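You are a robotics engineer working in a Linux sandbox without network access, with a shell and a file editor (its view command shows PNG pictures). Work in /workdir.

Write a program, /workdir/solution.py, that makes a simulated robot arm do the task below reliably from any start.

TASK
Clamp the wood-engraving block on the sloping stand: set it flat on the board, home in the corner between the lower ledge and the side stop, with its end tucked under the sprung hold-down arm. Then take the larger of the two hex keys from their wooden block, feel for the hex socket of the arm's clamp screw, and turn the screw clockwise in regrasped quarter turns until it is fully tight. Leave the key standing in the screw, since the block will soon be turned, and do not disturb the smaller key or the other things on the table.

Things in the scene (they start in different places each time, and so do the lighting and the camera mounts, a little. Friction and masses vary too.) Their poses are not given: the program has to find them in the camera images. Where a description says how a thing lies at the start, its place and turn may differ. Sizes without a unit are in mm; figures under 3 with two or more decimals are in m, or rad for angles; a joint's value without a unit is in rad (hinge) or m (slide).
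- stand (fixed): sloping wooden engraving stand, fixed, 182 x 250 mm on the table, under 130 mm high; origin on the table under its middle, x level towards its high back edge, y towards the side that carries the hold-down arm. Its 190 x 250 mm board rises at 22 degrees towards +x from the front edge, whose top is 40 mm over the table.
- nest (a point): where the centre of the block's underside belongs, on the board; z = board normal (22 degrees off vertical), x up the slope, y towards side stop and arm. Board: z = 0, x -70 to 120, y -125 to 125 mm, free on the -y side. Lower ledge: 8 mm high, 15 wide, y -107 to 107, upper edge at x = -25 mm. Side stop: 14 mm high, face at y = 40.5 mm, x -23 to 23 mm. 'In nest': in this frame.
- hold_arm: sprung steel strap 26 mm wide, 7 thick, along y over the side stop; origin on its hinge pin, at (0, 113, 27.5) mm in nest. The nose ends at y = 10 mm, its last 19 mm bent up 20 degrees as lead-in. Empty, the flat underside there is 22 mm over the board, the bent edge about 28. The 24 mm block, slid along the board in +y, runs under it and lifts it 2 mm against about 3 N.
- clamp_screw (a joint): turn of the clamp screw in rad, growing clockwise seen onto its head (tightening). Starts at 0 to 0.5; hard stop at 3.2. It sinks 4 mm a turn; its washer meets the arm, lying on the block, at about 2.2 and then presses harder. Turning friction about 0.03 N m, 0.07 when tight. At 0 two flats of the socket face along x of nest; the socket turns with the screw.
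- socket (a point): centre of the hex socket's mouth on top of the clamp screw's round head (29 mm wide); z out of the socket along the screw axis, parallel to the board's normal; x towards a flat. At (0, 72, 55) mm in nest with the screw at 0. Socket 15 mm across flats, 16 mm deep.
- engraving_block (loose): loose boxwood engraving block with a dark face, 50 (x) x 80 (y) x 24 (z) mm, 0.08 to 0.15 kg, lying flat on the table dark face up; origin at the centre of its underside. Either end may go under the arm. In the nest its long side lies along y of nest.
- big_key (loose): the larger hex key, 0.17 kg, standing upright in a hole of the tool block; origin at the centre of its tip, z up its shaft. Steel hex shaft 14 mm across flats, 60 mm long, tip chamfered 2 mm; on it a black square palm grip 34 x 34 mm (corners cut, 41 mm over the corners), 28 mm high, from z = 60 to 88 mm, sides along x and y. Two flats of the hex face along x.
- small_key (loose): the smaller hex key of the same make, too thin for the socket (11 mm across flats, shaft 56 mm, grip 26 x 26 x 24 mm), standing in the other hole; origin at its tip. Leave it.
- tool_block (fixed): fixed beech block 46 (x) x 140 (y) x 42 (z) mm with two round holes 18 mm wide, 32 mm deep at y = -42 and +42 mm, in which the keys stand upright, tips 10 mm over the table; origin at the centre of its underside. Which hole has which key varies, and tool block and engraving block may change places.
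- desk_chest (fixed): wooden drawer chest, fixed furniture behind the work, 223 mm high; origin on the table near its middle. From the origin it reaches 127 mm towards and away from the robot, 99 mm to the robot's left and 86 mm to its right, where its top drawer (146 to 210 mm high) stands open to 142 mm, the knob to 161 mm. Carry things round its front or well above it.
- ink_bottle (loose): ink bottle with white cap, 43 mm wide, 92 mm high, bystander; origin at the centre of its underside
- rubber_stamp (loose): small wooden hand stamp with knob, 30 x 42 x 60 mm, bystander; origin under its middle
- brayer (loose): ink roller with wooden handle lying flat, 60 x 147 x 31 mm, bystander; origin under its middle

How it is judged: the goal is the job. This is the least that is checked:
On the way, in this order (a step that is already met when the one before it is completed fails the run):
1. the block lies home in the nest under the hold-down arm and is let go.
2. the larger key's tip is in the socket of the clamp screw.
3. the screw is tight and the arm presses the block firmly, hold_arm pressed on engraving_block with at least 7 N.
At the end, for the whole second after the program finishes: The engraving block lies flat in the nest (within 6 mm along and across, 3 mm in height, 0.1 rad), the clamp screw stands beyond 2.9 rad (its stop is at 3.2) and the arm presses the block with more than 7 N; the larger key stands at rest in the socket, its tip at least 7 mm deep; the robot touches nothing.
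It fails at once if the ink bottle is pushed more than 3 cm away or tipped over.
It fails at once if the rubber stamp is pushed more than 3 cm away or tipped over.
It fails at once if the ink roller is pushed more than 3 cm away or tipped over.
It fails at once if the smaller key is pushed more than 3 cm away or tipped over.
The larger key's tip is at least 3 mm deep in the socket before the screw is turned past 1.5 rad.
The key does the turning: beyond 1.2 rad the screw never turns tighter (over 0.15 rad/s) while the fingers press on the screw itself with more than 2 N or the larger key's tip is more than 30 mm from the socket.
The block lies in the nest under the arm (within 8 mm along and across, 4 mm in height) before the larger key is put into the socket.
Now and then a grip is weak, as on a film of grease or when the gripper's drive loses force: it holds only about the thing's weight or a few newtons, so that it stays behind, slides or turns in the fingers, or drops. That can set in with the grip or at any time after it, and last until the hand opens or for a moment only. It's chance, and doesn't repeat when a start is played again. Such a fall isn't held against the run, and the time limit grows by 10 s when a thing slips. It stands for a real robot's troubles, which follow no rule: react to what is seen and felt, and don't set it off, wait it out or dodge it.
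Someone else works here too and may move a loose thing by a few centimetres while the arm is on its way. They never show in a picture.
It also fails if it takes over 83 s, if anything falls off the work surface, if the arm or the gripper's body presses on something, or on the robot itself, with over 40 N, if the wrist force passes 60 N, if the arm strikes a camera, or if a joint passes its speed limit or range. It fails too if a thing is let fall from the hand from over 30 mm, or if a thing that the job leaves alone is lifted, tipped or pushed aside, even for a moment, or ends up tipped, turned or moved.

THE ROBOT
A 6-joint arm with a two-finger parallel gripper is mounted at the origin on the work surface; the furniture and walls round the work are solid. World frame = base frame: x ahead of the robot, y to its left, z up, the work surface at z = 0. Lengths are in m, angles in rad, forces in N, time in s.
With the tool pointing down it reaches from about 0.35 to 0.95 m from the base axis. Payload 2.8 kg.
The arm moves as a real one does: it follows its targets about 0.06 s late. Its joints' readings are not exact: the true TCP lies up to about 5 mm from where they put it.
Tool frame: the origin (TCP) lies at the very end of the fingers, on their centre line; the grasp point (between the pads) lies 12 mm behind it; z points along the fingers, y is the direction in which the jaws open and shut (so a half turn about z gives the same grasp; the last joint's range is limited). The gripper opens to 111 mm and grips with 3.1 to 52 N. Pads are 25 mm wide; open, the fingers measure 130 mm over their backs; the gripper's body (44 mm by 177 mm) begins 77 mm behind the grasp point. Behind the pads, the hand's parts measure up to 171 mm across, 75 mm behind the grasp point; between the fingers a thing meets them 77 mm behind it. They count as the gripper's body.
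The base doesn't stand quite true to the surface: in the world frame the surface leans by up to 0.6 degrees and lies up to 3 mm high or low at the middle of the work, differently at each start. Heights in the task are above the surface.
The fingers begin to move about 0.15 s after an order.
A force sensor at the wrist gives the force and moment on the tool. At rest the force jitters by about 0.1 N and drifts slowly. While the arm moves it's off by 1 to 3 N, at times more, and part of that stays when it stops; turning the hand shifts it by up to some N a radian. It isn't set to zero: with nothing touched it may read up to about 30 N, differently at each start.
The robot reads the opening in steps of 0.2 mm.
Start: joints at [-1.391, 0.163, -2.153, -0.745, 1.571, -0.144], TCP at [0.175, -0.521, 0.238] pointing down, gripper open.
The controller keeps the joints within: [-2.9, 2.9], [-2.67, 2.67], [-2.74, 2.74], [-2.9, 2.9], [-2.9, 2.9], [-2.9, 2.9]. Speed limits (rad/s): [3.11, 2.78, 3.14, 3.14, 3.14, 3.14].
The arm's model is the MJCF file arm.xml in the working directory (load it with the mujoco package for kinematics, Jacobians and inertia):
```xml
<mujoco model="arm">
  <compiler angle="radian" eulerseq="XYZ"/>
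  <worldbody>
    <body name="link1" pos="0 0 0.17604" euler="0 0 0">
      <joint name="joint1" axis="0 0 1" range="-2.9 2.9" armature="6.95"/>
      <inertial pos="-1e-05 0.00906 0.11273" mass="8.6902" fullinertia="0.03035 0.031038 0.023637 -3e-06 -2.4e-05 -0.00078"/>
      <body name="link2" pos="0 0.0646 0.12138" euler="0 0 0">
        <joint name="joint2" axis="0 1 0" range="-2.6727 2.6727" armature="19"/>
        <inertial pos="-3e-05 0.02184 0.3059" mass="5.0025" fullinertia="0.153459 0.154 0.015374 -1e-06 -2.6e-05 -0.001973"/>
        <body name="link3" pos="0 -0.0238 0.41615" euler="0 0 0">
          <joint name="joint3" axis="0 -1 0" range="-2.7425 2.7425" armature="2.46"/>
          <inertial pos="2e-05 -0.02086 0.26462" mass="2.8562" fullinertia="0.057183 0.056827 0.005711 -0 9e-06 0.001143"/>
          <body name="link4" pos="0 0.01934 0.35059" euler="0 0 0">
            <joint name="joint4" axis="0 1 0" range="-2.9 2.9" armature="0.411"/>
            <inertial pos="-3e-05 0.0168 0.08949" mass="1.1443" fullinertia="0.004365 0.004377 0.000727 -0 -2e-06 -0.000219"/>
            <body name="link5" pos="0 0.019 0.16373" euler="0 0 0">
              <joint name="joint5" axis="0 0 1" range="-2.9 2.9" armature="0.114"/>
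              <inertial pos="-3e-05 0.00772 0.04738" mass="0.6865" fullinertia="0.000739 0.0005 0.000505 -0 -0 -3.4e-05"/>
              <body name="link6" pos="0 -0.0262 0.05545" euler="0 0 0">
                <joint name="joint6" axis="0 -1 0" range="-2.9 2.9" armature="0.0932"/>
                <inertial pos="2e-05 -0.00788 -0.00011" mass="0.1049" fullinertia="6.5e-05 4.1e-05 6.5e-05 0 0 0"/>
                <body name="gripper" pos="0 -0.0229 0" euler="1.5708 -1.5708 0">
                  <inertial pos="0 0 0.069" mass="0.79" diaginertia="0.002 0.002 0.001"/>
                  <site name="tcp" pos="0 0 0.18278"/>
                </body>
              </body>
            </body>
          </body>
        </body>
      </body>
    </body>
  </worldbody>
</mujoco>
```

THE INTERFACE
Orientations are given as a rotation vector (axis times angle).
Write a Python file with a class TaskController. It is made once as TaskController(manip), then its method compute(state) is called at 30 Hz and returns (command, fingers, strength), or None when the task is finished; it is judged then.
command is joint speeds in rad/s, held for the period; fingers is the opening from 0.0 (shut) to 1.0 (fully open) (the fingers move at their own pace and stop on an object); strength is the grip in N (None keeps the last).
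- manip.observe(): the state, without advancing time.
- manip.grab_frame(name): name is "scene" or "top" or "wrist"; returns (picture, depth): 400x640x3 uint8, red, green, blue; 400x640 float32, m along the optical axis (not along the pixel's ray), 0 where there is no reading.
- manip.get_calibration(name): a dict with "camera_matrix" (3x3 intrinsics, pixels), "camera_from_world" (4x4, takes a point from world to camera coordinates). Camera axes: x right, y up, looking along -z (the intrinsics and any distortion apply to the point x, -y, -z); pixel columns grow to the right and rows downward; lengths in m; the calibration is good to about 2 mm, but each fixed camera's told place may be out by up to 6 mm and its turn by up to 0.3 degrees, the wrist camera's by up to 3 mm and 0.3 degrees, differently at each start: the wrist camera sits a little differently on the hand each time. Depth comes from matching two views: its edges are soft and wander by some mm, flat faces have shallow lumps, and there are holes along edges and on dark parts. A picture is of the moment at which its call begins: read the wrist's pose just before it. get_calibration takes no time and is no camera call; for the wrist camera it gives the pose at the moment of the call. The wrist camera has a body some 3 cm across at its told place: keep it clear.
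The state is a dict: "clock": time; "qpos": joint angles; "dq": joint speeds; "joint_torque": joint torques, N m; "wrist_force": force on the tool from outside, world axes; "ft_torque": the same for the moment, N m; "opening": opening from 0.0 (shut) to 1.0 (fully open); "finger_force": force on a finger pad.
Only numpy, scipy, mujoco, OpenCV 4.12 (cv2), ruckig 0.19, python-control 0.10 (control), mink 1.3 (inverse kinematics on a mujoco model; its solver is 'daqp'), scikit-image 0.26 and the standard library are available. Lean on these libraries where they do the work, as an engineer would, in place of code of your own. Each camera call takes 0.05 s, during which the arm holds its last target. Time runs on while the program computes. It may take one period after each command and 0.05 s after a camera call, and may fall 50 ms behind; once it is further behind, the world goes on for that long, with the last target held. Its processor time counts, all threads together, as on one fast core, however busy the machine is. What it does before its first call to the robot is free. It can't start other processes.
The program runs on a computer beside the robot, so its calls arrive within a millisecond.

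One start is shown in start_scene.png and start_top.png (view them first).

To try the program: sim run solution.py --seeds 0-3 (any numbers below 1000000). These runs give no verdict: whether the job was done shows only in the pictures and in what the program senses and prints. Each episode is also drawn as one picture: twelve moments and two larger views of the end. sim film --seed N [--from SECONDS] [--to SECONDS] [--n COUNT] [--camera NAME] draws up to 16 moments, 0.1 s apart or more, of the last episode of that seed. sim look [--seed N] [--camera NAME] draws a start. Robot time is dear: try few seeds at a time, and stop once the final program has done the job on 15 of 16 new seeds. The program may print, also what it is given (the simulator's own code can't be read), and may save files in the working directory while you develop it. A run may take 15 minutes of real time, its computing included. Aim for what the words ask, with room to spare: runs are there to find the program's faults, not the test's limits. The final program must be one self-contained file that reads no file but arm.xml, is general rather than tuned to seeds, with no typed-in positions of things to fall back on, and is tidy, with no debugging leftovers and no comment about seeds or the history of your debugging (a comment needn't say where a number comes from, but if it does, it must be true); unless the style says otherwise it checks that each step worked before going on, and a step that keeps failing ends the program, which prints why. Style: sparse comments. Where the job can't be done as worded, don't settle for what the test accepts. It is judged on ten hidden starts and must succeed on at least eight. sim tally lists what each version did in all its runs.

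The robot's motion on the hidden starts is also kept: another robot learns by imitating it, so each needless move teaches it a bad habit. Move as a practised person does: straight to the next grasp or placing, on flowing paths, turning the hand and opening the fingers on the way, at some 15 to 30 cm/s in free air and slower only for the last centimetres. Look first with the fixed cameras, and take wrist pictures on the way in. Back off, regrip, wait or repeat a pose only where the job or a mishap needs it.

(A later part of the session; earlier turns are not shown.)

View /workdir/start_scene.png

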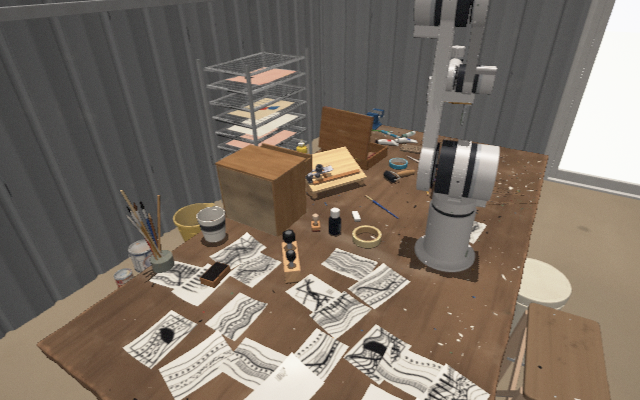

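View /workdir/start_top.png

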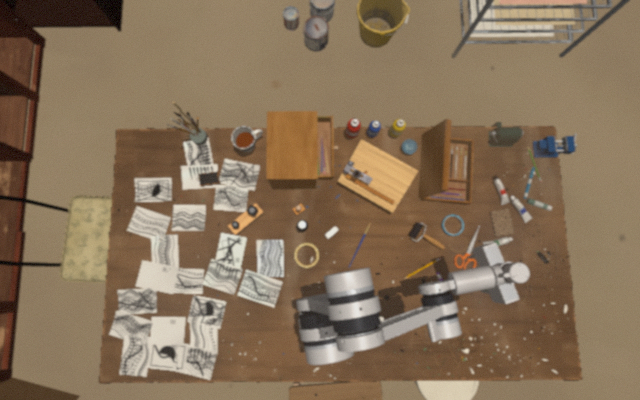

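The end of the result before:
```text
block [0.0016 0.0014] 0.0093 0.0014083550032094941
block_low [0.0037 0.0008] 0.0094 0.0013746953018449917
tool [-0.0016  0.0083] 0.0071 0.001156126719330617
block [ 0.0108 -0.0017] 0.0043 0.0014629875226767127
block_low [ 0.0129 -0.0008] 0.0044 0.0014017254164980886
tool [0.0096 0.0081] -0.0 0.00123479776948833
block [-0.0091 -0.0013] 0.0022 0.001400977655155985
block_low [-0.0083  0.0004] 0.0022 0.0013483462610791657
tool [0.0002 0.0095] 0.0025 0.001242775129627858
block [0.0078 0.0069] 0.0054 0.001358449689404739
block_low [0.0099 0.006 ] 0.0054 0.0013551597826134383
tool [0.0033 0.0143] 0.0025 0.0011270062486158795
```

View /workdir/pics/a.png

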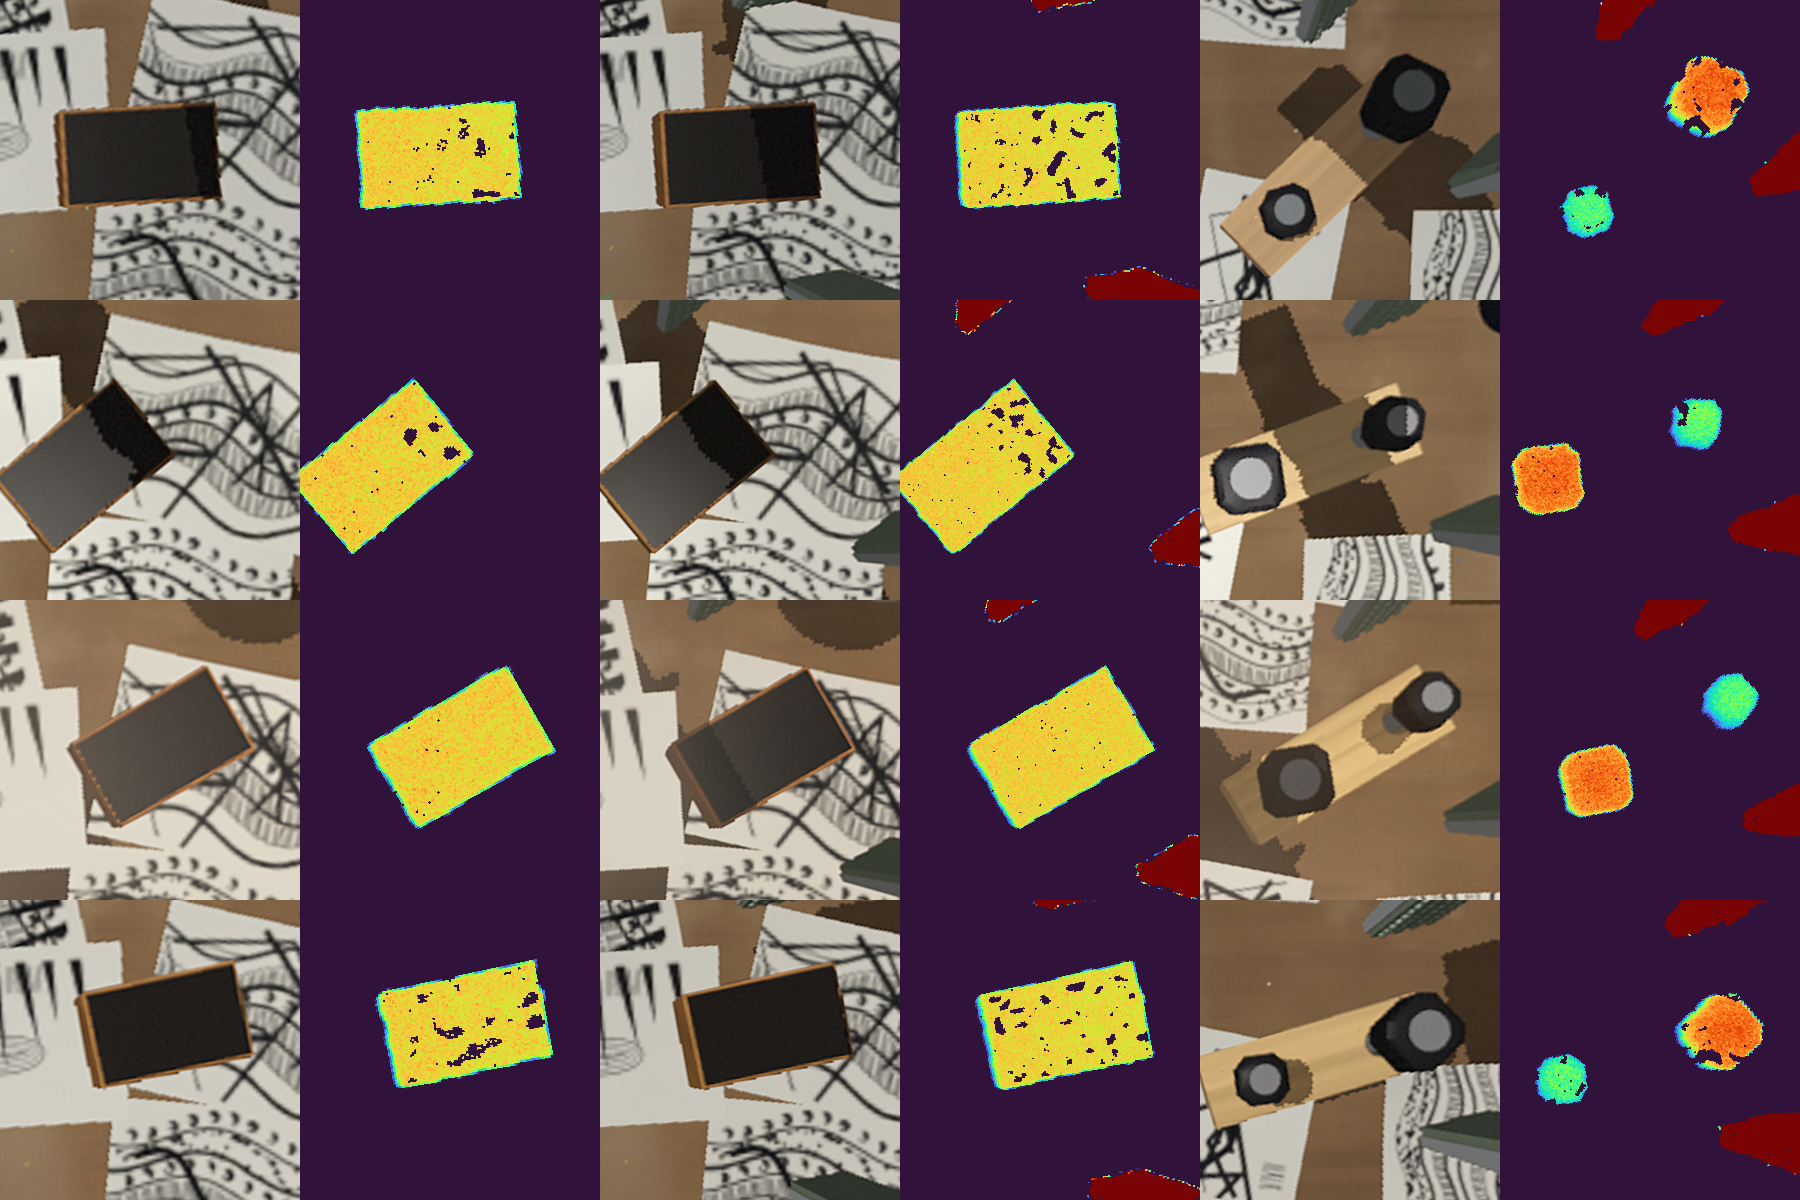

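```bash
cd /workdir; cat > solution.py <<'E'
"""Clamp the engraving block on its stand and tighten the clamp screw with the larger hex key."""
from collections import deque, namedtuple

import cv2
import mink
import mujoco
import numpy as np
import ruckig
from scipy.optimize import least_squares
from scipy.spatial.transform import Rotation

cv2.setNumThreads(1)

DT = 1 / 30
QUARTER = np.pi / 2
SIXTH = np.pi / 3
DOWN = np.diag([1.0, -1.0, -1.0])

STROKE = 0.111
CAMERA = np.array([0.085, 0.002, -0.162])
BODY_FACE, BODY_EDGE = 0.022, -0.096

SLOPE = np.radians(22)
BLOCK = np.array([0.050, 0.080, 0.024])
KEY_WIDTH, KEY_SHAFT, KEY_LENGTH, KEY_TOP = 0.034, 0.060, 0.088, 0.098
SOCKET_Y, SOCKET_Z, SOCKET_DEPTH = 0.072, 0.055, 0.016
SCREW_STOP, SCREW_PITCH, BACKLASH = 3.2, 0.004 / (2 * np.pi), 0.14
CHEST_LO, CHEST_HI = np.array([-0.127, -0.142, -1.0]), np.array([0.127, 0.099, 0.223])

FAST, SLOW = 0.28, 0.12
TRAVEL_HEIGHT = 0.165
BLOCK_PINCH = 0.012  # fingertips over the block's underside, clear of the ledge
KEY_LEAN = 0.25  # keeps the elbow off its limit at a near stand
BLOCK_GRIP, KEY_GRIP = 40.0, 45.0
TRIES = 4


class Stop(Exception):
    """The job cannot go on."""


class Mishap(Exception):
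    """A step went wrong and may be tried again."""


# ---------------------------------------------------------------- geometry

def rot(x=0.0, y=0.0, z=0.0):
    return cv2.Rodrigues(np.array([x, y, z], float))[0]


def wrap(angle, period=2 * np.pi):
    return (angle + period / 2) % period - period / 2


def tilt_to(normal):
    across = np.hypot(normal[0], normal[1])
    return np.array([-normal[1], normal[0]]) * np.arctan2(across, normal[2]) / max(across, 1e-9)


class Frame(namedtuple("Frame", "p R")):
    def out(self, local):
        return np.asarray(local) @ self.R.T + self.p

    def into(self, world):
        return (np.asarray(world) - self.p) @ self.R

    def moved(self, x=0.0, y=0.0, z=0.0, turn=0.0):
        return Frame(self.out([x, y, z]), self.R @ rot(z=turn))

    @property
    def yaw(self):
        flat = rot(*tilt_to(self.R[:, 2])).T @ self.R
        return np.arctan2(flat[1, 0], flat[0, 0])


WORLD = Frame(np.zeros(3), np.eye(3))


def pose(frame, lean=0.0):
    """Hand pose as (x, y, z, two tilts, yaw, lean): a work frame, and the hand's lean about its jaw axis."""
    ahead = np.arctan2(frame.p[1], frame.p[0])
    return np.r_[frame.p, tilt_to(frame.R[:, 2]), ahead + wrap(frame.yaw - ahead), lean]


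def work_frame(x):
    return Frame(x[:3].copy(), rot(x[3], x[4]) @ rot(z=x[5]))


def hand_frame(x, point=(0.0, 0.0, 0.0)):
    R = work_frame(x).R @ rot(y=x[6]) @ DOWN
    return Frame(x[:3] - R @ point, R)


def rectangle(x, y, half_x, half_y):
    return np.maximum(np.abs(x) - half_x, np.abs(y) - half_y)


def hexagon(x, y, flats):
    return np.maximum(np.abs(x), 0.5 * np.abs(x) + 0.866 * np.abs(y)) - flats / 2


def key_grip(x, y):
    cut = np.maximum(0.707 * (np.abs(x) + np.abs(y)) - 0.0205, rectangle(x, y, KEY_WIDTH / 2, KEY_WIDTH / 2))
    return cut


def screw_head(x, y):
    return np.maximum(np.hypot(x, y) - 0.0145, -hexagon(x, y, 0.015))


def key_solid(p):
    x, y, z = p.T
    shaft = np.maximum(np.hypot(x, y) - 0.0074, np.maximum(-z, z - KEY_SHAFT))
    grip = np.maximum(key_grip(x, y), np.maximum(KEY_SHAFT - z, z - KEY_LENGTH))
    return np.minimum(shaft, grip)


# ---------------------------------------------------------------- vision

Match = namedtuple("Match", "error x y turn")


def fit_plane(frame, local, bands):
    """The frame, laid onto the plane that most of the points near its z = 0 belong to."""
    if len(local) < 50:
        raise Mishap("a surface is not in view")
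    A = np.c_[local[:, :2], np.ones(len(local))]
    c = np.array([0.0, 0.0, np.median(local[:, 2])])
    for band in bands:
        near = np.abs(local[:, 2] - A @ c) < band
        c = np.linalg.lstsq(A[near], local[near, 2], rcond=None)[0]
    return Frame(frame.out([0, 0, c[2]]), frame.R @ rot(*tilt_to([-c[0], -c[1], 1.0])))


def vertex(a, b, c):
    return 0.5 * (a - c) / max(a - 2 * b + c, 1e-12)


def match(values, seen, cell, model, radius, turns, unseen):
    """Best place and turn of model(x, y) -> (values, weights) in a map, measured from the map's middle."""
    n = int(radius / cell)
    X, Y = np.mgrid[-n:n + 1, -n:n + 1].astype(np.float32) * cell
    seen = seen.astype(np.float32)
    first = (values * seen).astype(np.float32)
    second = (first * values).astype(np.float32)
    errors = []
    for turn in turns:
        c, s = float(np.cos(turn)), float(np.sin(turn))
        t, w = (a.astype(np.float32) for a in model(c * X + s * Y, c * Y - s * X))
        sums = [cv2.matchTemplate(a, b, cv2.TM_CCORR)
                for a, b in ((second, w), (first, -2 * w * t), (seen, w * (t * t - unseen ** 2)))]
        errors.append(sum(sums) / w.sum() + unseen ** 2)
    errors = np.pad(errors, 1, mode="reflect")
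    k, i, j = np.add(np.unravel_index(errors[1:-1, 1:-1, 1:-1].argmin(), np.subtract(errors.shape, 2)), 1)
    step = turns[1] - turns[0] if len(turns) > 1 else 0.0
    return Match(np.sqrt(max(errors[k, i, j], 0.0)),
                 (i - 1 + n + vertex(*errors[k, i - 1:i + 2, j]) - (values.shape[0] - 1) / 2) * cell,
                 (j - 1 + n + vertex(*errors[k, i, j - 1:j + 2]) - (values.shape[1] - 1) / 2) * cell,
                 turns[k - 1] + step * vertex(*errors[k - 1:k + 2, i, j]))


class View:
    """One colour and depth picture, with the camera's pose."""

    def __init__(self, calibration, colour, depth, hand):
        self.K = calibration["camera_matrix"]
        T = np.linalg.inv(calibration["camera_from_world"])
        self.camera = Frame(T[:3, 3], T[:3, :3])
        self.colour, self.depth, self.hand = colour, depth, hand

    def shift(self, offset):
        self.camera = Frame(self.camera.p + self.hand.R @ offset, self.camera.R)

    def pixels(self, world):
        c = self.camera.into(world)
        depth = np.maximum(-c[..., 2], 1e-3)
        return self.K[0, 2] + self.K[0, 0] * c[..., 0] / depth, self.K[1, 2] - self.K[1, 1] * c[..., 1] / depth

    def unproject(self, u, v, depth, frame):
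        c = np.stack([(u - self.K[0, 2]) / self.K[0, 0] * depth, (self.K[1, 2] - v) / self.K[1, 1] * depth, -depth], -1)
        return c @ (self.camera.R.T @ frame.R) + frame.into(self.camera.p)

    def points(self, frame, lo, hi, step=1):
        """The points inside a box of the frame, in the frame's coordinates."""
        corners = np.array(np.meshgrid(*zip(lo, hi))).reshape(3, -1).T
        u, v = self.pixels(frame.out(corners))
        rows, cols = self.depth.shape
        v, u = np.mgrid[int(np.clip(v.min(), 0, rows)):int(np.clip(v.max() + 1, 0, rows)):step,
                        int(np.clip(u.min(), 0, cols)):int(np.clip(u.max() + 1, 0, cols)):step]
        p = self.unproject(u, v, self.depth[v, u], frame)[self.depth[v, u] > 0]
        return p[np.all((p > lo) & (p < hi), axis=1)]

    def heights(self, frame, half_x, half_y, cell):
        """How far over the frame's plane the surface is that shows at each place of that plane."""
        nx, ny = int(half_x / cell), int(half_y / cell)
        x, y = np.mgrid[-nx:nx + 1, -ny:ny + 1] * cell
        u, v = (a.astype(np.float32) for a in self.pixels(frame.out(np.stack([x, y, 0 * x], -1))))
        depth = cv2.remap(self.depth, u, v, cv2.INTER_NEAREST)
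        return self.unproject(u, v, depth, frame)[..., 2], depth > 0

    def face(self, frame, outline, radius, reach, turns, cell, drop=0.003, rim=0.006):
        """Find a raised face with the given outline in the frame's plane. Returns its frame and the misfit."""
        h, seen = self.heights(frame, radius + rim + reach, radius + rim + reach, cell)

        def model(x, y):
            d = outline(x, y)
            return np.clip(0.5 - d / (2 * cell), 0, 1), np.clip((rim - np.abs(d)) / cell, 0, 1)

        raised = np.clip(h / drop + 1.5, 0, 1)
        m = match(raised, seen & (h < 2 * drop), cell, model, radius + rim, turns, 0.4)
        return frame.moved(m.x, m.y, turn=m.turn), m.error

    def shade(self, frame):
        x, y = np.mgrid[-1:1:7j, -1:1:7j] * 0.008
        u, v = self.pixels(frame.out(np.stack([x, y, 0 * x], -1)))
        return np.median(cv2.remap(self.colour, u.astype(np.float32), v.astype(np.float32), cv2.INTER_NEAREST), (0, 1))


def camera_offset(view):
    """The error of the wrist camera's told place, from how the open hand shows in it."""
    x, y, z = view.points(view.hand, (-0.015, -0.07, -0.115), (0.03, 0.07, 0.0), 2).T
    face = np.median(x[(z < -0.1) & (np.abs(y) < 0.05)])
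    edge = np.percentile(z[(np.abs(x - face) < 0.0015) & (np.abs(y) < 0.04)], 99)
    pads = (z > -0.04) & (z < -0.01) & (np.abs(x - face + BODY_FACE) < 0.007)
    middle = (np.median(y[pads & (y < 0)]) + np.median(y[pads & (y > 0)])) / 2
    return np.array([BODY_FACE - face, -middle, BODY_EDGE - edge])


class Survey:
    """A height map of the table from the top camera, for finding things roughly."""
    CELL = 0.004
    MIDDLE = np.array([0.5, 0.0])
    HALF = np.array([100, 180])

    def __init__(self, view):
        half = self.HALF * self.CELL
        lo, hi = np.r_[self.MIDDLE - half, -0.04], np.r_[self.MIDDLE + half, 0.26]
        p = view.points(WORLD, lo, hi)
        table = fit_plane(WORLD, p[::5], (0.03, 0.015, 0.008, 0.008))
        shape = 2 * self.HALF + 1
        index = np.ravel_multi_index(np.rint((p[:, :2] - lo[:2]) / self.CELL).astype(int).T, shape)

        def spread(weights):
            return cv2.GaussianBlur(np.bincount(index, weights, shape.prod()).reshape(shape), (3, 3), 0.6)

        count = spread(np.ones(len(p)))
        self.height = spread(table.into(p)[:, 2]) / np.maximum(count, 1e-6)
        self.seen = count > 0.05

    def find(self, name, model, radius, turns, top, limit, seen=None):
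        seen = self.seen if seen is None else seen
        m = match(np.minimum(self.height, 2 * top), seen, self.CELL, model, radius, turns, 0.5 * top)
        if m.error > limit:
            raise Stop(f"the {name} is not to be found")
        return WORLD.moved(self.MIDDLE[0] + m.x, self.MIDDLE[1] + m.y, turn=m.turn)

    def chest(self):
        def model(x, y):
            d = rectangle(x, y - 0.0065, 0.127, 0.0925)
            return CHEST_HI[2] * (d < 0), (np.abs(d) > 0.006) & (d < 0.025) & (y > -0.08)

        return self.find("chest", model, 0.155, [0.0], CHEST_HI[2], 0.09)

    def nest(self):
        def model(x, y):
            d = rectangle(x, y, 0.088, 0.125)
            return (0.04 + (x + 0.088) * np.tan(SLOPE)) * (d < 0), (np.abs(d) > 0.007) & (d < 0.02) & (x < 0.08)

        overhung = cv2.dilate((self.height > 0.135).astype(np.uint8), np.ones((5, 5))) > 0
        stand = self.find("stand", model, 0.18, np.radians(np.arange(-90, 91, 6)), 0.06, 0.025, self.seen & ~overhung)
        return Frame(stand.out([-0.025 * np.cos(SLOPE), 0, 0.04 + 0.07 * np.sin(SLOPE)]), stand.R @ rot(y=-SLOPE))

    def block(self):
        def model(x, y):
            d = rectangle(x, y, BLOCK[0] / 2, BLOCK[1] / 2)
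            return BLOCK[2] * np.clip(0.5 - d / 0.008, 0, 1), d < 0.016

        return self.find("engraving block", model, 0.07, np.radians(np.arange(-100, 101, 12.5)), BLOCK[2], 0.012)

    def tool_block(self):
        def model(x, y):
            d = rectangle(x, y, 0.023, 0.07)
            return np.where(np.hypot(x, np.abs(y) - 0.042) < 0.015, 0.085, 0.042 * (d < 0)), d < 0.016

        return self.find("tool block", model, 0.095, np.radians(np.arange(-100, 101, 10)), 0.06, 0.023)

    def columns(self, near, radius):
        """Whatever stands on the table round a place, as (x, y, height)."""
        cells = np.argwhere(self.seen & (cv2.medianBlur(self.height.astype(np.float32), 3) > 0.03))
        p = np.c_[self.MIDDLE + (cells - self.HALF) * self.CELL, self.height[tuple(cells.T)]]
        return p[np.linalg.norm(p[:, :2] - near[:2], axis=1) < radius]


def see_table(view, near):
    frame = WORLD.moved(near[0], near[1])
    return fit_plane(frame, view.points(frame, (-0.14, -0.14, -0.018), (0.14, 0.14, 0.018), 4), (0.008, 0.004, 0.003))


def block_outline(x, y):
    return rectangle(x, y, BLOCK[0] / 2, BLOCK[1] / 2)


def see_block(view, guess):
    top = see_table(view, guess.p).moved(z=BLOCK[2])
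    face, error = view.face(top, block_outline, 0.048, 0.075, np.radians(np.arange(-100, 101, 10)), 0.003, 0.005, 0.012)
    face, error = view.face(face, block_outline, 0.048, 0.006, np.radians(np.arange(-6, 7, 2)), 0.001, 0.004)
    if error > 0.4:
        raise Mishap("the block is not where it was seen")
    return face.moved(z=-BLOCK[2])


def see_key(view, near, reach):
    top = see_table(view, near).moved(z=KEY_TOP)
    face, error = view.face(top, key_grip, 0.022, reach, np.radians(np.arange(-50, 51, 10)), 0.0015)
    face, error = view.face(face, key_grip, 0.022, 0.004, np.radians(np.arange(-12, 13, 4)), 0.0007)
    if error > 0.42:
        raise Mishap("the larger key is not in the tool block")
    return face.moved(z=-KEY_LENGTH)


def see_socket(view, guess, reach):
    """The socket's mouth, with x towards a flat; the guess gives the axis."""
    mouth, _ = view.face(guess, screw_head, 0.015, reach, [0.0], 0.001, 0.005)
    top = view.points(mouth, (-0.013, -0.013, -0.005), (0.013, 0.013, 0.005))
    top = top[np.abs(np.hypot(top[:, 0], top[:, 1]) - 0.0112) < 0.0018]
    if len(top) < 20:
        raise Mishap("the clamp screw is not in view")
    mouth = mouth.moved(z=np.median(top[:, 2]))
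    mouth, error = view.face(mouth, screw_head, 0.015, 0.002, np.radians(np.arange(-35, 36, 5)), 0.0004, 0.0025, 0.003)
    if error > 0.42:
        raise Mishap("the clamp screw is not in view")
    return mouth


def see_nest(view, guess):
    """The nest, from the board's plane, the run of the ledge and the screw's head; and the screw's turn."""
    board = view.points(guess, (-0.06, -0.11, -0.02), (0.11, 0.11, 0.02), 3)
    nest = fit_plane(guess, board, (0.006, 0.003, 0.002))
    ledge, error = view.face(nest.moved(-0.0325, 0, 0.008), lambda x, y: rectangle(x, y, 0.0075, 0.107), 0.107, 0.024,
                             np.radians(np.arange(-7.5, 8, 1.5)), 0.002, 0.003)
    nest = Frame(nest.p, ledge.R)
    mouth = see_socket(view, nest.moved(0, SOCKET_Y, SOCKET_Z), 0.03)
    x, y, _ = nest.into(mouth.p)
    return nest.moved(x, y - SOCKET_Y), 0.25 + wrap(nest.yaw - mouth.yaw - 0.25, SIXTH)


def see_held_block(view, guess):
    """The block in the fingers: the guess (x along the block) slid and turned to fit."""
    top = guess.moved(z=BLOCK[2])
    top = fit_plane(top, view.points(top, (-0.03, -0.02, -0.02), (0.03, 0.02, 0.02), 2), (0.01, 0.003, 0.002))
    face = view.points(top, (-0.07, -0.018, -0.002), (0.07, 0.018, 0.002))
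    normal = guess.R.T @ top.R[:, 2]
    top = Frame(top.p, guess.R @ rot(y=np.arctan2(normal[0], normal[2])))
    return top.moved(np.percentile(face[:, 0], 99.5) - BLOCK[1] / 2, 0, -BLOCK[2])


def see_held_key(view, guess):
    """The key in the fingers: the guess slid and turned between the pads to fit."""
    grip = guess.moved(z=0.074)
    p = view.points(grip, (-0.035, -0.013, -0.08), (0.035, 0.013, 0.03))
    p = p[::max(len(p) // 700, 1)]

    def misfit(v):
        return np.r_[key_solid((p - [v[0], 0, v[1]]) @ rot(y=v[2]) + [0, 0, 0.074]), 0.01 * v[2]]

    if len(p) < 100:
        raise Mishap("the key is not in the fingers")
    v = np.zeros(3)
    for scale in (0.003, 0.0006):
        v = least_squares(misfit, v, loss="cauchy", f_scale=scale, x_scale=(1, 1, 20), max_nfev=12).x
    return Frame(grip.out([v[0], 0, v[1]]), grip.R @ rot(y=v[2])).moved(z=-0.074)


# ---------------------------------------------------------------- motion

class Arm:
    def __init__(self):
        self.model = mujoco.MjModel.from_xml_path("arm.xml")
        self.state = mink.Configuration(self.model)
        self.task = mink.FrameTask("tcp", "site", position_cost=1.0, orientation_cost=0.03)
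        self.limit = mink.ConfigurationLimit(self.model, gain=0.3, min_distance_from_limits=0.012)

    def hand(self, q):
        self.state.update(q)
        return Frame(self.state.data.site_xpos[0].copy(), self.state.data.site_xmat[0].reshape(3, 3).copy())

    def solve(self, hand, q, steps=2):
        """Joints for a hand frame. At a joint limit the hand's tilt gives way, not its place."""
        self.task.set_target(mink.SE3.from_rotation_and_translation(mink.SO3.from_matrix(hand.R), hand.p))
        for _ in range(steps):
            self.state.update(q)
            q = q + mink.solve_ik(self.state, [self.task], 1.0, "daqp", damping=1e-6, limits=[self.limit])
        return q

    def joints(self, x, point=(0.0, 0.0, 0.0)):
        """Joints for a pose, starting from the hand-down posture and heedless of the limits."""
        hand = hand_frame(x, point)
        ahead = np.arctan2(x[1], x[0]) - 0.15
        q = np.array([ahead, 0.6, -2.2, -1.3, QUARTER, ahead - x[5]])
        J = np.zeros((6, 6))
        for _ in range(6):
            now = self.hand(q)
            mujoco.mj_jacSite(self.model, self.state.data, J[:3], J[3:], 0)
            error = np.r_[hand.p - now.p, Rotation.from_matrix(hand.R @ now.R.T).as_rotvec()]
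            q = q + np.clip(J.T @ np.linalg.solve(J @ J.T + 1e-5 * np.eye(6), error), -0.6, 0.6)
        return q if np.linalg.norm(error) < 0.01 else np.full(6, np.pi)

    def margin(self, q):
        return np.min(self.model.jnt_range[:, 1] - np.abs(q))

    def spheres(self, q, opening):
        """Spheres (x, y, z, radius) that stand for fingers, hand, camera and wrist."""
        finger = [(x, s * (opening / 2 + 0.005), z, 0.007) for x in (-0.007, 0.007) for s in (-1, 1)
                  for z in (-0.007, -0.03, -0.055)]
        slide = [(0, s * (opening / 2 + 0.012), -0.097, 0.02) for s in (-1, 1)]
        body = [(x, y, z, 0.01) for x in (-0.014, 0.014) for y in (-0.08, -0.04, 0, 0.04, 0.08) for z in (-0.1, -0.15)]
        local = np.array(finger + slide + body + [(*CAMERA, 0.024), (0, 0, -0.185, 0.045), (0, 0, -0.24, 0.048)])
        hand = self.hand(q)
        tube = np.linspace(self.state.data.body("link4").xpos, self.state.data.body("link6").xpos, 4)
        return np.r_[np.c_[hand.out(local[:, :3]), local[:, 3]], np.c_[tube, [0.06, 0.04, 0.04, 0.04]]]


class Stroke:
    """One jerk-limited straight move. Overlapping strokes add up to a flowing path."""

    def __init__(self, delta, speed, acceleration=0.6):
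        self.delta, self.start = delta, 0.0
        length = max(np.linalg.norm(delta[:3]), 0.18 * abs(delta[5]), 0.3 * np.linalg.norm(delta[[3, 4, 6]]), 1e-4)
        limits = ruckig.InputParameter(1)
        limits.target_position = [1.0]
        limits.max_velocity = [speed / length]
        limits.max_acceleration = [acceleration / length]
        limits.max_jerk = [5 * acceleration / length]
        self.profile = ruckig.Trajectory(1)
        ruckig.Ruckig(1).calculate(limits, self.profile)
        self.duration = self.profile.duration
        self.ramp = self.duration - 1 / self.profile.at_time(self.duration / 2)[1][0]

    @property
    def end(self):
        return self.start + self.duration

    def at(self, t):
        return self.delta * self.profile.at_time(min(max(t - self.start, 0.0), self.duration))[0][0]


class Motion:
    """The commanded pose: planned strokes plus a drift velocity for feeling one's way."""

    def __init__(self, arm, q):
        self.arm, self.q = arm, q.copy()
        hand = arm.hand(q)
        self.base = pose(Frame(hand.p, hand.R @ DOWN))
        self.now = self.base.copy()
        self.point = np.zeros(3)
        self.strokes, self.time = [], 0.0
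        self.drift, self.drifting, self.velocity = np.zeros(7), np.zeros(7), np.zeros(7)

    @property
    def goal(self):
        return self.base + sum(s.delta for s in self.strokes)

    @property
    def remaining(self):
        return max([s.end - self.time for s in self.strokes], default=0.0)

    def steer_by(self, point):
        """Let poses refer to this point of the hand from now on."""
        change = np.r_[hand_frame(self.now).R @ (point - self.point), np.zeros(4)]
        self.base, self.now, self.point = self.base + change, self.now + change, np.array(point, float)

    def then(self, x, speed=FAST):
        """Go on to x, blending out of the strokes under way."""
        stroke = Stroke(x - self.goal, speed)
        stroke.start = max([self.time] + [s.end - min(s.ramp, stroke.ramp) for s in self.strokes])
        self.strokes.append(stroke)

    def amend(self, x, speed=FAST):
        """Shift the goal to x, beginning at once."""
        stroke = Stroke(x - self.goal, speed)
        stroke.start = self.time
        self.strokes.append(stroke)

    def halt(self, coast=False):
        self.base, self.strokes = self.now.copy(), []
        self.drift = np.zeros(7)
        self.drifting = self.velocity.copy() if coast else np.zeros(7)

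    def step(self):
        self.time += DT
        self.drifting += 0.4 * (self.drift - self.drifting)
        self.base = self.base + self.drifting * DT + sum(s.delta for s in self.strokes if s.end <= self.time)
        self.strokes = [s for s in self.strokes if s.end > self.time]
        x = self.base + sum(s.at(self.time) for s in self.strokes)
        self.velocity, self.now = (x - self.now) / DT, x
        speeds = (self.arm.solve(hand_frame(x, self.point), self.q) - self.q) / DT
        speeds /= max(1.0, np.abs(speeds).max() / 2.3)
        self.q = self.q + speeds * DT
        return speeds


# ---------------------------------------------------------------- the job

class TaskController:
    def __init__(self, manip):
        self.manip = manip
        self.arm = Arm()
        self.motion = None
        self.fingers, self.strength = 1.0, BLOCK_GRIP
        self.held = None
        self.offset = np.zeros(3)
        self.wrenches = deque(maxlen=8)
        self.zero = np.zeros(6)
        self.job = self.run()

    def compute(self, state):
        self.state = state
        self.wrenches.append(np.r_[state["wrist_force"], state["ft_torque"]])
        if self.motion is None:
            self.motion = Motion(self.arm, state["qpos"])
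        try:
            next(self.job)
        except StopIteration:
            return None
        except Stop as why:
            print(f"Stopped: {why}")
            return None
        return self.motion.step(), self.fingers, self.strength

    # senses

    def look(self, name="wrist"):
        hand = self.arm.hand(self.manip.observe()["qpos"])
        view = View(self.manip.get_calibration(name), *self.manip.grab_frame(name), hand)
        if name == "wrist":
            view.shift(self.offset)
        return view

    def tare(self):
        self.zero = np.median(self.wrenches, axis=0)

    @property
    def force(self):
        return (self.wrenches[-1] + self.wrenches[-2])[:3] / 2 - self.zero[:3]

    @property
    def gap(self):
        return self.state["opening"] * STROKE

    def held_point(self):
        return self.arm.hand(self.state["qpos"]).out(self.motion.point)

    def held_guess(self, view, lean):
        return Frame(view.hand.out(self.motion.point), view.hand.R @ DOWN @ rot(y=-lean))

    def adopt(self, view, frame):
        """Steer by the held thing's frame from now on. Returns the hand's lean against it."""
        self.motion.steer_by(view.hand.into(frame.p))
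        up = -frame.R.T @ view.hand.R[:, 2]
        return np.arctan2(up[0], up[2])

    # moves

    def tick(self):
        yield
        if self.held and self.gap < self.held - 0.005:
            raise Mishap("it slipped out of the fingers")

    def pause(self, seconds):
        for _ in range(round(seconds / DT)):
            yield from self.tick()

    def follow(self, before_end=0.0, limit=20.0):
        while self.motion.remaining > before_end:
            yield from self.tick()
            if np.linalg.norm(self.force) > limit:
                self.motion.halt()
                raise Mishap("the hand met something")

    def grip(self, width, strength):
        self.fingers, self.strength = 0.0, strength
        gaps = deque(maxlen=3)
        for _ in range(45):
            yield
            gaps.append(self.gap)
            if len(gaps) == 3 and np.ptp(gaps) < 0.0005 and self.state["finger_force"] > 1.0:
                break
        if abs(self.gap - width) > 0.004:
            raise Mishap(f"the fingers closed to {1000 * self.gap:.0f} mm, not {1000 * width:.0f}")
        self.held = width

    def release(self, gap):
        self.held, self.fingers = None, gap / STROKE
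        for _ in range(30):
            yield
            if self.gap > gap - 0.007:
                return
        raise Stop("the fingers do not open")

    def chest_distance(self, points):
        p = self.chest.into(points)
        return np.linalg.norm(p - np.clip(p, CHEST_LO, CHEST_HI), axis=-1)

    def clearance(self, x, opening, columns=(), point=(0.0, 0.0, 0.0)):
        """The least room the hand has at a pose; negative where the joints cannot take it."""
        q = self.arm.joints(x, point)
        if self.arm.margin(q) < 0.03:
            return self.arm.margin(q) - 0.1
        s = self.arm.spheres(q, opening)
        room = self.chest_distance(s[:, :3])
        if len(columns):
            d = s[:, None, :3] - columns
            d[..., 2] = np.maximum(d[..., 2], 0)
            room = np.minimum(room, np.linalg.norm(d, axis=-1).min(1))
        return np.min(room - s[:, 3])

    def travel(self, x, height):
        """Plan a way to x that rounds the chest's front at the given height and keeps off the base."""
        start = self.motion.goal
        right, left = (self.chest.out([CHEST_LO[0] - 0.085, y, 0])[:2] for y in (CHEST_LO[1] - 0.05, CHEST_HI[1] + 0.06))
        room = min(0.06, 0.95 * self.chest_distance(np.array([np.r_[p[:2], 0] for p in (start, x)])).min())
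        inner = min(0.38, 0.97 * np.hypot(*start[:2]), 0.97 * np.hypot(*x[:2]))
        ways = []
        for corners in ([], [right], [left], [right, left], [left, right]):
            way = np.array([start[:2], *corners, x[:2]])
            p = np.linspace(way[:-1], way[1:], 20).reshape(-1, 2)
            free = self.chest_distance(np.c_[p, 0 * p[:, 0]]).min() > room and np.hypot(*p.T).min() > inner
            ways.append((not free, np.cumsum(np.linalg.norm(np.diff(way, axis=0), axis=1)), corners))
        _, run, corners = min(ways, key=lambda w: (w[0], w[1][-1]))
        for corner, share in zip(corners, run / max(run[-1], 1e-6)):
            via = start + share * (x - start)
            via[:3] = *corner, max(via[2], height)
            via[3:5] = 0
            self.motion.then(via)
        self.motion.then(x)

    def attempt(self, step, recover):
        for _ in range(TRIES):
            try:
                return (yield from step())
            except Mishap as why:
                print(f"{self.state['clock']:.1f} s: {why}")
                last = why
                yield from recover()
        raise Stop(f"{step.__name__} keeps failing: {last}")

    # the block

    def block_grasp(self, block):
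        """The pose for taking the block by its middle, leaning only if the hand needs room."""
        columns = self.survey.columns(block.p, 0.2)
        columns = columns[(np.linalg.norm(columns[:, :2] - block.p[:2], axis=1) > 0.06) & (columns[:, 2] < 0.15)]
        home = self.nest.moved(z=BLOCK_PINCH, turn=QUARTER)
        best = None
        for lean in (0.0, 0.12, -0.12, 0.24, 0.36):
            at_home = self.clearance(pose(home, lean), 0.066)
            for turn in (QUARTER, -QUARTER):
                x = pose(block.moved(z=BLOCK_PINCH + 0.0125 * abs(lean), turn=turn), lean)
                room = min(self.clearance(x, 0.074, columns), at_home + 0.01, 0.025)
                score = room - 0.01 * abs(lean) - 0.003 * abs(x[5] - home.yaw)
                if best is None or score > best[0]:
                    best = score, room, x
            if best[1] >= 0.025:
                break
        if best[1] < 0:
            raise Stop("there is no room to take the block")
        return best[2]

    def take_block(self):
        m = self.motion
        grasp = self.block_grasp(self.block)
        self.travel(grasp + [0, 0, TRAVEL_HEIGHT - grasp[2], 0, 0, 0, 0], TRAVEL_HEIGHT)
        m.then(grasp + [0, 0, 0.05, 0, 0, 0, 0], 0.2)
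        self.fingers = 0.074 / STROKE
        yield from self.follow(0.5)
        self.block = see_block(self.look(), self.block)
        yield
        grasp = self.block_grasp(self.block)
        m.amend(grasp + [0, 0, 0.05, 0, 0, 0, 0])
        m.then(grasp, SLOW)
        self.tare()
        yield from self.follow(0.15, limit=10.0)
        yield from self.grip(BLOCK[0], BLOCK_GRIP)
        m.steer_by(hand_frame(grasp).into(self.block.p))
        return grasp[6]

    def seat_block(self, lean):
        m = self.motion

        def over(x, y, z):
            return pose(self.nest.moved(x, y, z, QUARTER), lean)

        height = TRAVEL_HEIGHT - BLOCK_PINCH
        m.then(np.r_[m.goal[:2], height, m.goal[3:]])
        self.travel(over(0.005, -0.04, 0.085), height)
        m.then(over(0.005, -0.04, 0.045), SLOW)
        yield from self.follow(0.45)
        view = self.look()
        self.nest, self.screw = see_nest(view, self.nest)
        yield from self.tick()
        lean = self.adopt(view, see_held_block(view, self.held_guess(view, lean)))
        m.amend(over(0.003, -0.036, 0.045))
        m.then(over(0.003, -0.036, 0.003), SLOW)
        yield from self.follow(0.3)
        self.tare()
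        yield from self.follow(0.1)

        # Down on the board, against the ledge, and along both into the corner.
        touched = False
        for _ in range(round(6 / DT)):
            f, p = self.force @ self.nest.R, self.nest.into(self.held_point())
            touched = touched or f[2] > 2.5
            if touched and f[1] < -12.0:
                break
            v = np.array([0.0, 0.0, -0.012])
            if touched:
                v[0] = np.clip(0.0006 * (f[0] - 4.0), -0.01, 0.01) if p[0] < 0.001 or f[0] > 2.5 else -0.008
                v[1] = np.clip(3.0 * (-0.002 - p[1]), 0.007, 0.05)
                v[2] = np.clip(0.0004 * (f[2] - 3.0), -0.01, 0.01)
            if p[2] < -0.008 or p[1] > 0.008:
                break
            m.drift[:3] = self.nest.R @ v
            yield from self.tick()
        m.halt()
        m.amend(m.goal - np.r_[self.nest.R[:, 1] * 0.0005, 0, 0, 0, 0])
        yield from self.release(0.068)
        m.steer_by(np.zeros(3))
        view = self.look()
        self.nest, self.screw = see_nest(view, self.nest)
        face, error = view.face(self.nest.moved(z=BLOCK[2]), block_outline, 0.048, 0.02, np.radians(np.arange(-6, 7, 3)), 0.001)
        print("block in nest", self.nest.into(face.p), wrap(face.yaw - self.nest.yaw), error, "screw", self.screw)
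        m.then(m.goal + np.r_[self.nest.R[:, 2] * 0.03 + [0, 0, 0.06], 0, 0, 0, 0])

    # the key

    def key_grasp(self, key):
        ahead = np.arctan2(key.p[1], key.p[0])
        poses = [pose(key.moved(z=KEY_SHAFT, turn=k * QUARTER), KEY_LEAN) for k in range(4)]
        return max(poses, key=lambda x: min(self.clearance(x, 0.06), 0.025) - 0.005 * abs(x[5] - ahead))

    def take_key(self):
        m = self.motion
        ahead = np.arctan2(self.tool_block.p[1], self.tool_block.p[0])
        self.travel(pose(WORLD.moved(*self.tool_block.p[:2], TRAVEL_HEIGHT + 0.01, ahead), KEY_LEAN), TRAVEL_HEIGHT)
        self.fingers = 0.066 / STROKE
        yield from self.follow(0.7)
        key = see_key(self.look(), self.tool_block.p, 0.065)
        yield
        grasp = self.key_grasp(key)
        m.amend(np.r_[grasp[:2], m.goal[2], grasp[3:]])
        m.then(grasp + [0, 0, 0.045, 0, 0, 0, 0], 0.2)
        yield from self.follow(0.35)
        key = see_key(self.look(), key.p, 0.012)
        key = key.moved(turn=grasp[5] - key.yaw + wrap(key.yaw - grasp[5], QUARTER))
        grasp = pose(key.moved(z=KEY_SHAFT), KEY_LEAN)
        print("key yaw to tool block", wrap(key.yaw - self.tool_block.yaw, np.pi))
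        m.amend(grasp + [0, 0, 0.045, 0, 0, 0, 0])
        m.then(grasp, SLOW)
        self.tare()
        yield from self.follow(0.15, limit=10.0)
        yield from self.grip(KEY_WIDTH, KEY_GRIP)
        m.steer_by(hand_frame(grasp).into(key.p))
        self.flats = QUARTER * round(wrap(self.tool_block.yaw - key.yaw) / QUARTER)
        m.then(m.goal + np.r_[key.R[:, 2] * 0.12, 0, 0, 0, 0], 0.2)
        return KEY_LEAN

    def insert_key(self, lean):
        m = self.motion
        mouth = self.nest.moved(0, SOCKET_Y, SOCKET_Z - SCREW_PITCH * self.screw)
        turn = 0.8 + wrap(-self.screw - self.flats - 0.8, SIXTH)

        def over(z):
            return pose(mouth.moved(z=z, turn=turn), lean)

        self.travel(over(0.045), 0.135)
        m.then(over(0.018), SLOW)
        yield from self.follow(0.25)
        view = self.look()
        seen = see_socket(view, mouth, 0.006)
        print("socket shift", mouth.into(seen.p), wrap(mouth.yaw - seen.yaw - self.screw, SIXTH))
        mouth = Frame(seen.p, mouth.R)
        guess = self.held_guess(view, lean)
        key = see_held_key(view, guess)
        lean = self.adopt(view, key)
        print("key in hand", guess.into(key.p), lean)
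        m.amend(over(0.018))
        m.then(over(0.002), 0.05)
        yield from self.follow(0.15)
        self.tare()
        for k in range(round(6 / DT)):
            f, p = self.force @ mouth.R, mouth.into(self.held_point())
            if p[2] < -0.012 and f[2] > 4.0 or p[2] < -0.02:
                break
            v = np.r_[0.0006 * (f[:2] - np.clip(f[:2], -1.0, 1.0)), np.clip(0.003 * (f[2] - 5.0), -0.02, 0.003)]
            m.drift[:3] = mouth.R @ v
            m.drift[5] = -0.4 if f[2] > 3.0 and p[2] > -0.004 else 0.0
            yield from self.tick()
        m.halt()
        print("inserted", p, m.goal[5] - over(0)[5])
        view = self.look()
        key = see_held_key(view, self.held_guess(view, lean))
        print("tip", mouth.into(key.p))
        if p[2] > -0.01:
            raise Stop("no socket")
        return mouth

    def twist(self, angle, speed):
        m = self.motion
        m.then(m.goal - [0, 0, 0, 0, 0, angle, 0], 0.18 * speed)

    def torque(self, mouth):
        w = self.wrenches[-1] - self.zero
        sensor = self.arm.hand(self.state["qpos"]).out([0, 0, -0.183])
        return (w[3:] + np.cross(sensor - mouth.p, w[:3])) @ mouth.R[:, 2]

    def tighten(self, mouth):
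        m = self.motion
        left = SCREW_STOP - self.screw + BACKLASH
        for _ in range(4):
            start = m.goal[5]
            if left > QUARTER + 0.25:
                self.twist(QUARTER, 1.4)
            else:
                self.twist(max(left - 0.2, 0), 1.4)
                self.twist(0.45, 0.4)
            tight = False
            while m.remaining > 0 and not tight:
                f = self.force @ mouth.R
                v = np.r_[0.0008 * (f[:2] - np.clip(f[:2], -1.5, 1.5)), 0.0004 * (f[2] - 2.0)]
                m.drift[:3] = mouth.R @ v
                yield from self.tick()
                tight = self.torque(mouth) > 0.35
            m.halt()
            left -= start - m.goal[5]
            print("turned", start - m.goal[5], left, tight)
            if tight:
                self.twist(-0.05, 1.0)
            yield from self.release(0.058)
            if tight:
                return
            self.twist(-QUARTER, 1.7)
            yield from self.follow(0.15)
            self.tare()
            yield from self.grip(KEY_WIDTH, KEY_GRIP)

    def run(self):
        self.offset = camera_offset(self.look())
        self.survey = Survey(self.look("top"))
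        self.chest, self.nest = self.survey.chest(), self.survey.nest()
        self.block, self.tool_block = self.survey.block(), self.survey.tool_block()
        yield
        self.tare()
        try:
            lean = yield from self.take_block()
            yield from self.seat_block(lean)
            lean = yield from self.take_key()
            mouth = yield from self.insert_key(lean)
            yield from self.tighten(mouth)
            m = self.motion
            m.then(m.goal + np.r_[mouth.R[:, 2] * 0.06, 0, 0, 0, 0], 0.2)
            yield from self.follow()
            self.look()
        except Mishap as why:
            raise Stop(why)
E
cat > dev/wrap.py <<'E'

import pickle as _pk, traceback as _tb, time as _time
_Base = TaskController
class TaskController(_Base):
    def __init__(s, manip):
        super().__init__(manip); s._log=[]; s._views=[]; s._id=None
        np.set_printoptions(precision=4,suppress=True)
    def _where(s):
        g=s.job; n=[]
        while g is not None and getattr(g,'gi_frame',None) is not None: n.append(g.gi_frame.f_code.co_name); g=g.gi_yieldfrom
        return '/'.join(n)
    def look(s, name="wrist"):
        v=super().look(name)
        s._views.append(dict(name=name,t=s.state['clock'],K=v.K,camera=tuple(v.camera),hand=tuple(v.hand),colour=v.colour,depth=v.depth,point=s.motion.point.copy(),now=s.motion.now.copy(),nest=tuple(s.nest) if hasattr(s,'nest') else None))
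        return v
    def compute(s, st):
        if s._id is None: s._id=int(abs(st['wrist_force'][0])*1e4)%100000; print('ID',s._id)
        t=_time.process_time()
        try: r=super().compute(st)
        except Exception: print(_tb.format_exc()); r=None
        m=s.motion
        s._log.append(dict(st,qc=m.q.copy(),now=m.now.copy(),point=m.point.copy(),zero=s.zero.copy(),fingers=s.fingers,where=s._where(),cpu=_time.process_time()-t,hand=tuple(s.arm.hand(st['qpos']))))
        if r is None:
            _pk.dump(dict(log=s._log,views=s._views,nest=tuple(s.nest)),open(f'data/run_{s._id}.pkl','wb'))
        return r
E
cat > dev/go.sh <<'E'
#!/bin/bash
# usage: go.sh seeds [extra wrapper]
cd /workdir; cat solution.py dev/wrap.py $2 > dev/logged.py
sim run dev/logged.py --seeds $1 | tee dev/last.txt
awk '/^seed [0-9]+:/{s=$2; sub(":","",s)} /^ +ID /{print $2, s}' dev/last.txt | while read i s; do [ -f data/run_$i.pkl ] && mv data/run_$i.pkl data/seed_$s.pkl; done; true
E
chmod +x dev/go.sh
cat > dev/t1.py <<'E'
import os,sys,pickle,glob,time; os.chdir('/workdir'); sys.path.insert(0,'.')
from solution import *
np.set_printoptions(precision=4,suppress=True,linewidth=200)
import solution
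om=solution.match
def mm(*a):
    t=time.process_time(); m=om(*a); E.append(f'{m.error:.4f}/{1e3*(time.process_time()-t):.0f}ms'); return m
solution.match=mm
arm=Arm()
for k in range(4):
    log,pics,info=pickle.load(open(f'data/fly_{k}.pkl','rb')); E=[]
    P={p[0]:View(p[2],p[3],p[4],arm.hand(p[1]['qpos'])) for p in pics}
    off=camera_offset(P['pass']); print(off)
    for v in P.values(): v.shift(off)
    S=Survey(View(*info['top'],None)); ch,ne,bl,tb=S.chest(),S.nest(),S.block(),S.tool_block(); print(E); E=[]
    print('coarse',ch.p,ne.p,ne.yaw,bl.p,bl.yaw,tb.p,tb.yaw)
    for n in ('block_mov','block','block_low'):
        b=see_block(P[n],bl); print(n,b.p,b.yaw,E); E=[]
    b=see_key(P['tool'],tb.p,.065); print('key',b.p,b.yaw,E); E=[]
    for n in ('nest','socket','socket2'):
        try: b,s=see_nest(P[n],ne); print(n,b.p,b.yaw,b.R[:,2],s,E); E=[]
        except Mishap as e: print(n,e,E); E=[]
E
OMP_NUM_THREADS=1 python dev/t1.py
```

```text
[ 0.0011 -0.002   0.0007]
Traceback (most recent call last):
  File "/workdir/dev/t1.py", line 15, in <module>
    S=Survey(View(*info['top'],None)); ch,ne,bl,tb=S.chest(),S.nest(),S.block(),S.tool_block(); print(E); E=[]
                                                   ~~~~~~~^^
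  File "/workdir/solution.py", line 263, in chest
    return self.find("chest", model, 0.155, [0.0], CHEST_HI[2], 0.09)
           ~~~~~~~~~^^^^^^^^^^^^^^^^^^^^^^^^^^^^^^^^^^^^^^^^^^^^^^^^^
  File "/workdir/solution.py", line 253, in find
    m = match(np.minimum(self.height, 2 * top), seen, self.CELL, model, radius, turns, 0.5 * top)
  File "/workdir/dev/t1.py", line 7, in mm
    t=time.process_time(); m=om(*a); E.append(f'{m.error:.4f}/{1e3*(time.process_time()-t):.0f}ms'); return m
                             ~~^^^^
  File "/workdir/solution.py", line 151, in match
    sums = [cv2.matchTemplate(a, b, cv2.TM_CCORR)
            ~~~~~~~~~~~~~~~~~^^^^^^^^^^^^^^^^^^^^
cv2.error: OpenCV(4.12.0) /io/opencv/modules/imgproc/src/templmatch.cpp:1168: error: (-215:Assertion failed) (depth == CV_8U || depth == CV_32F) && type == _templ.type() && _img.dims() <= 2 in function 'matchTemplate'
```

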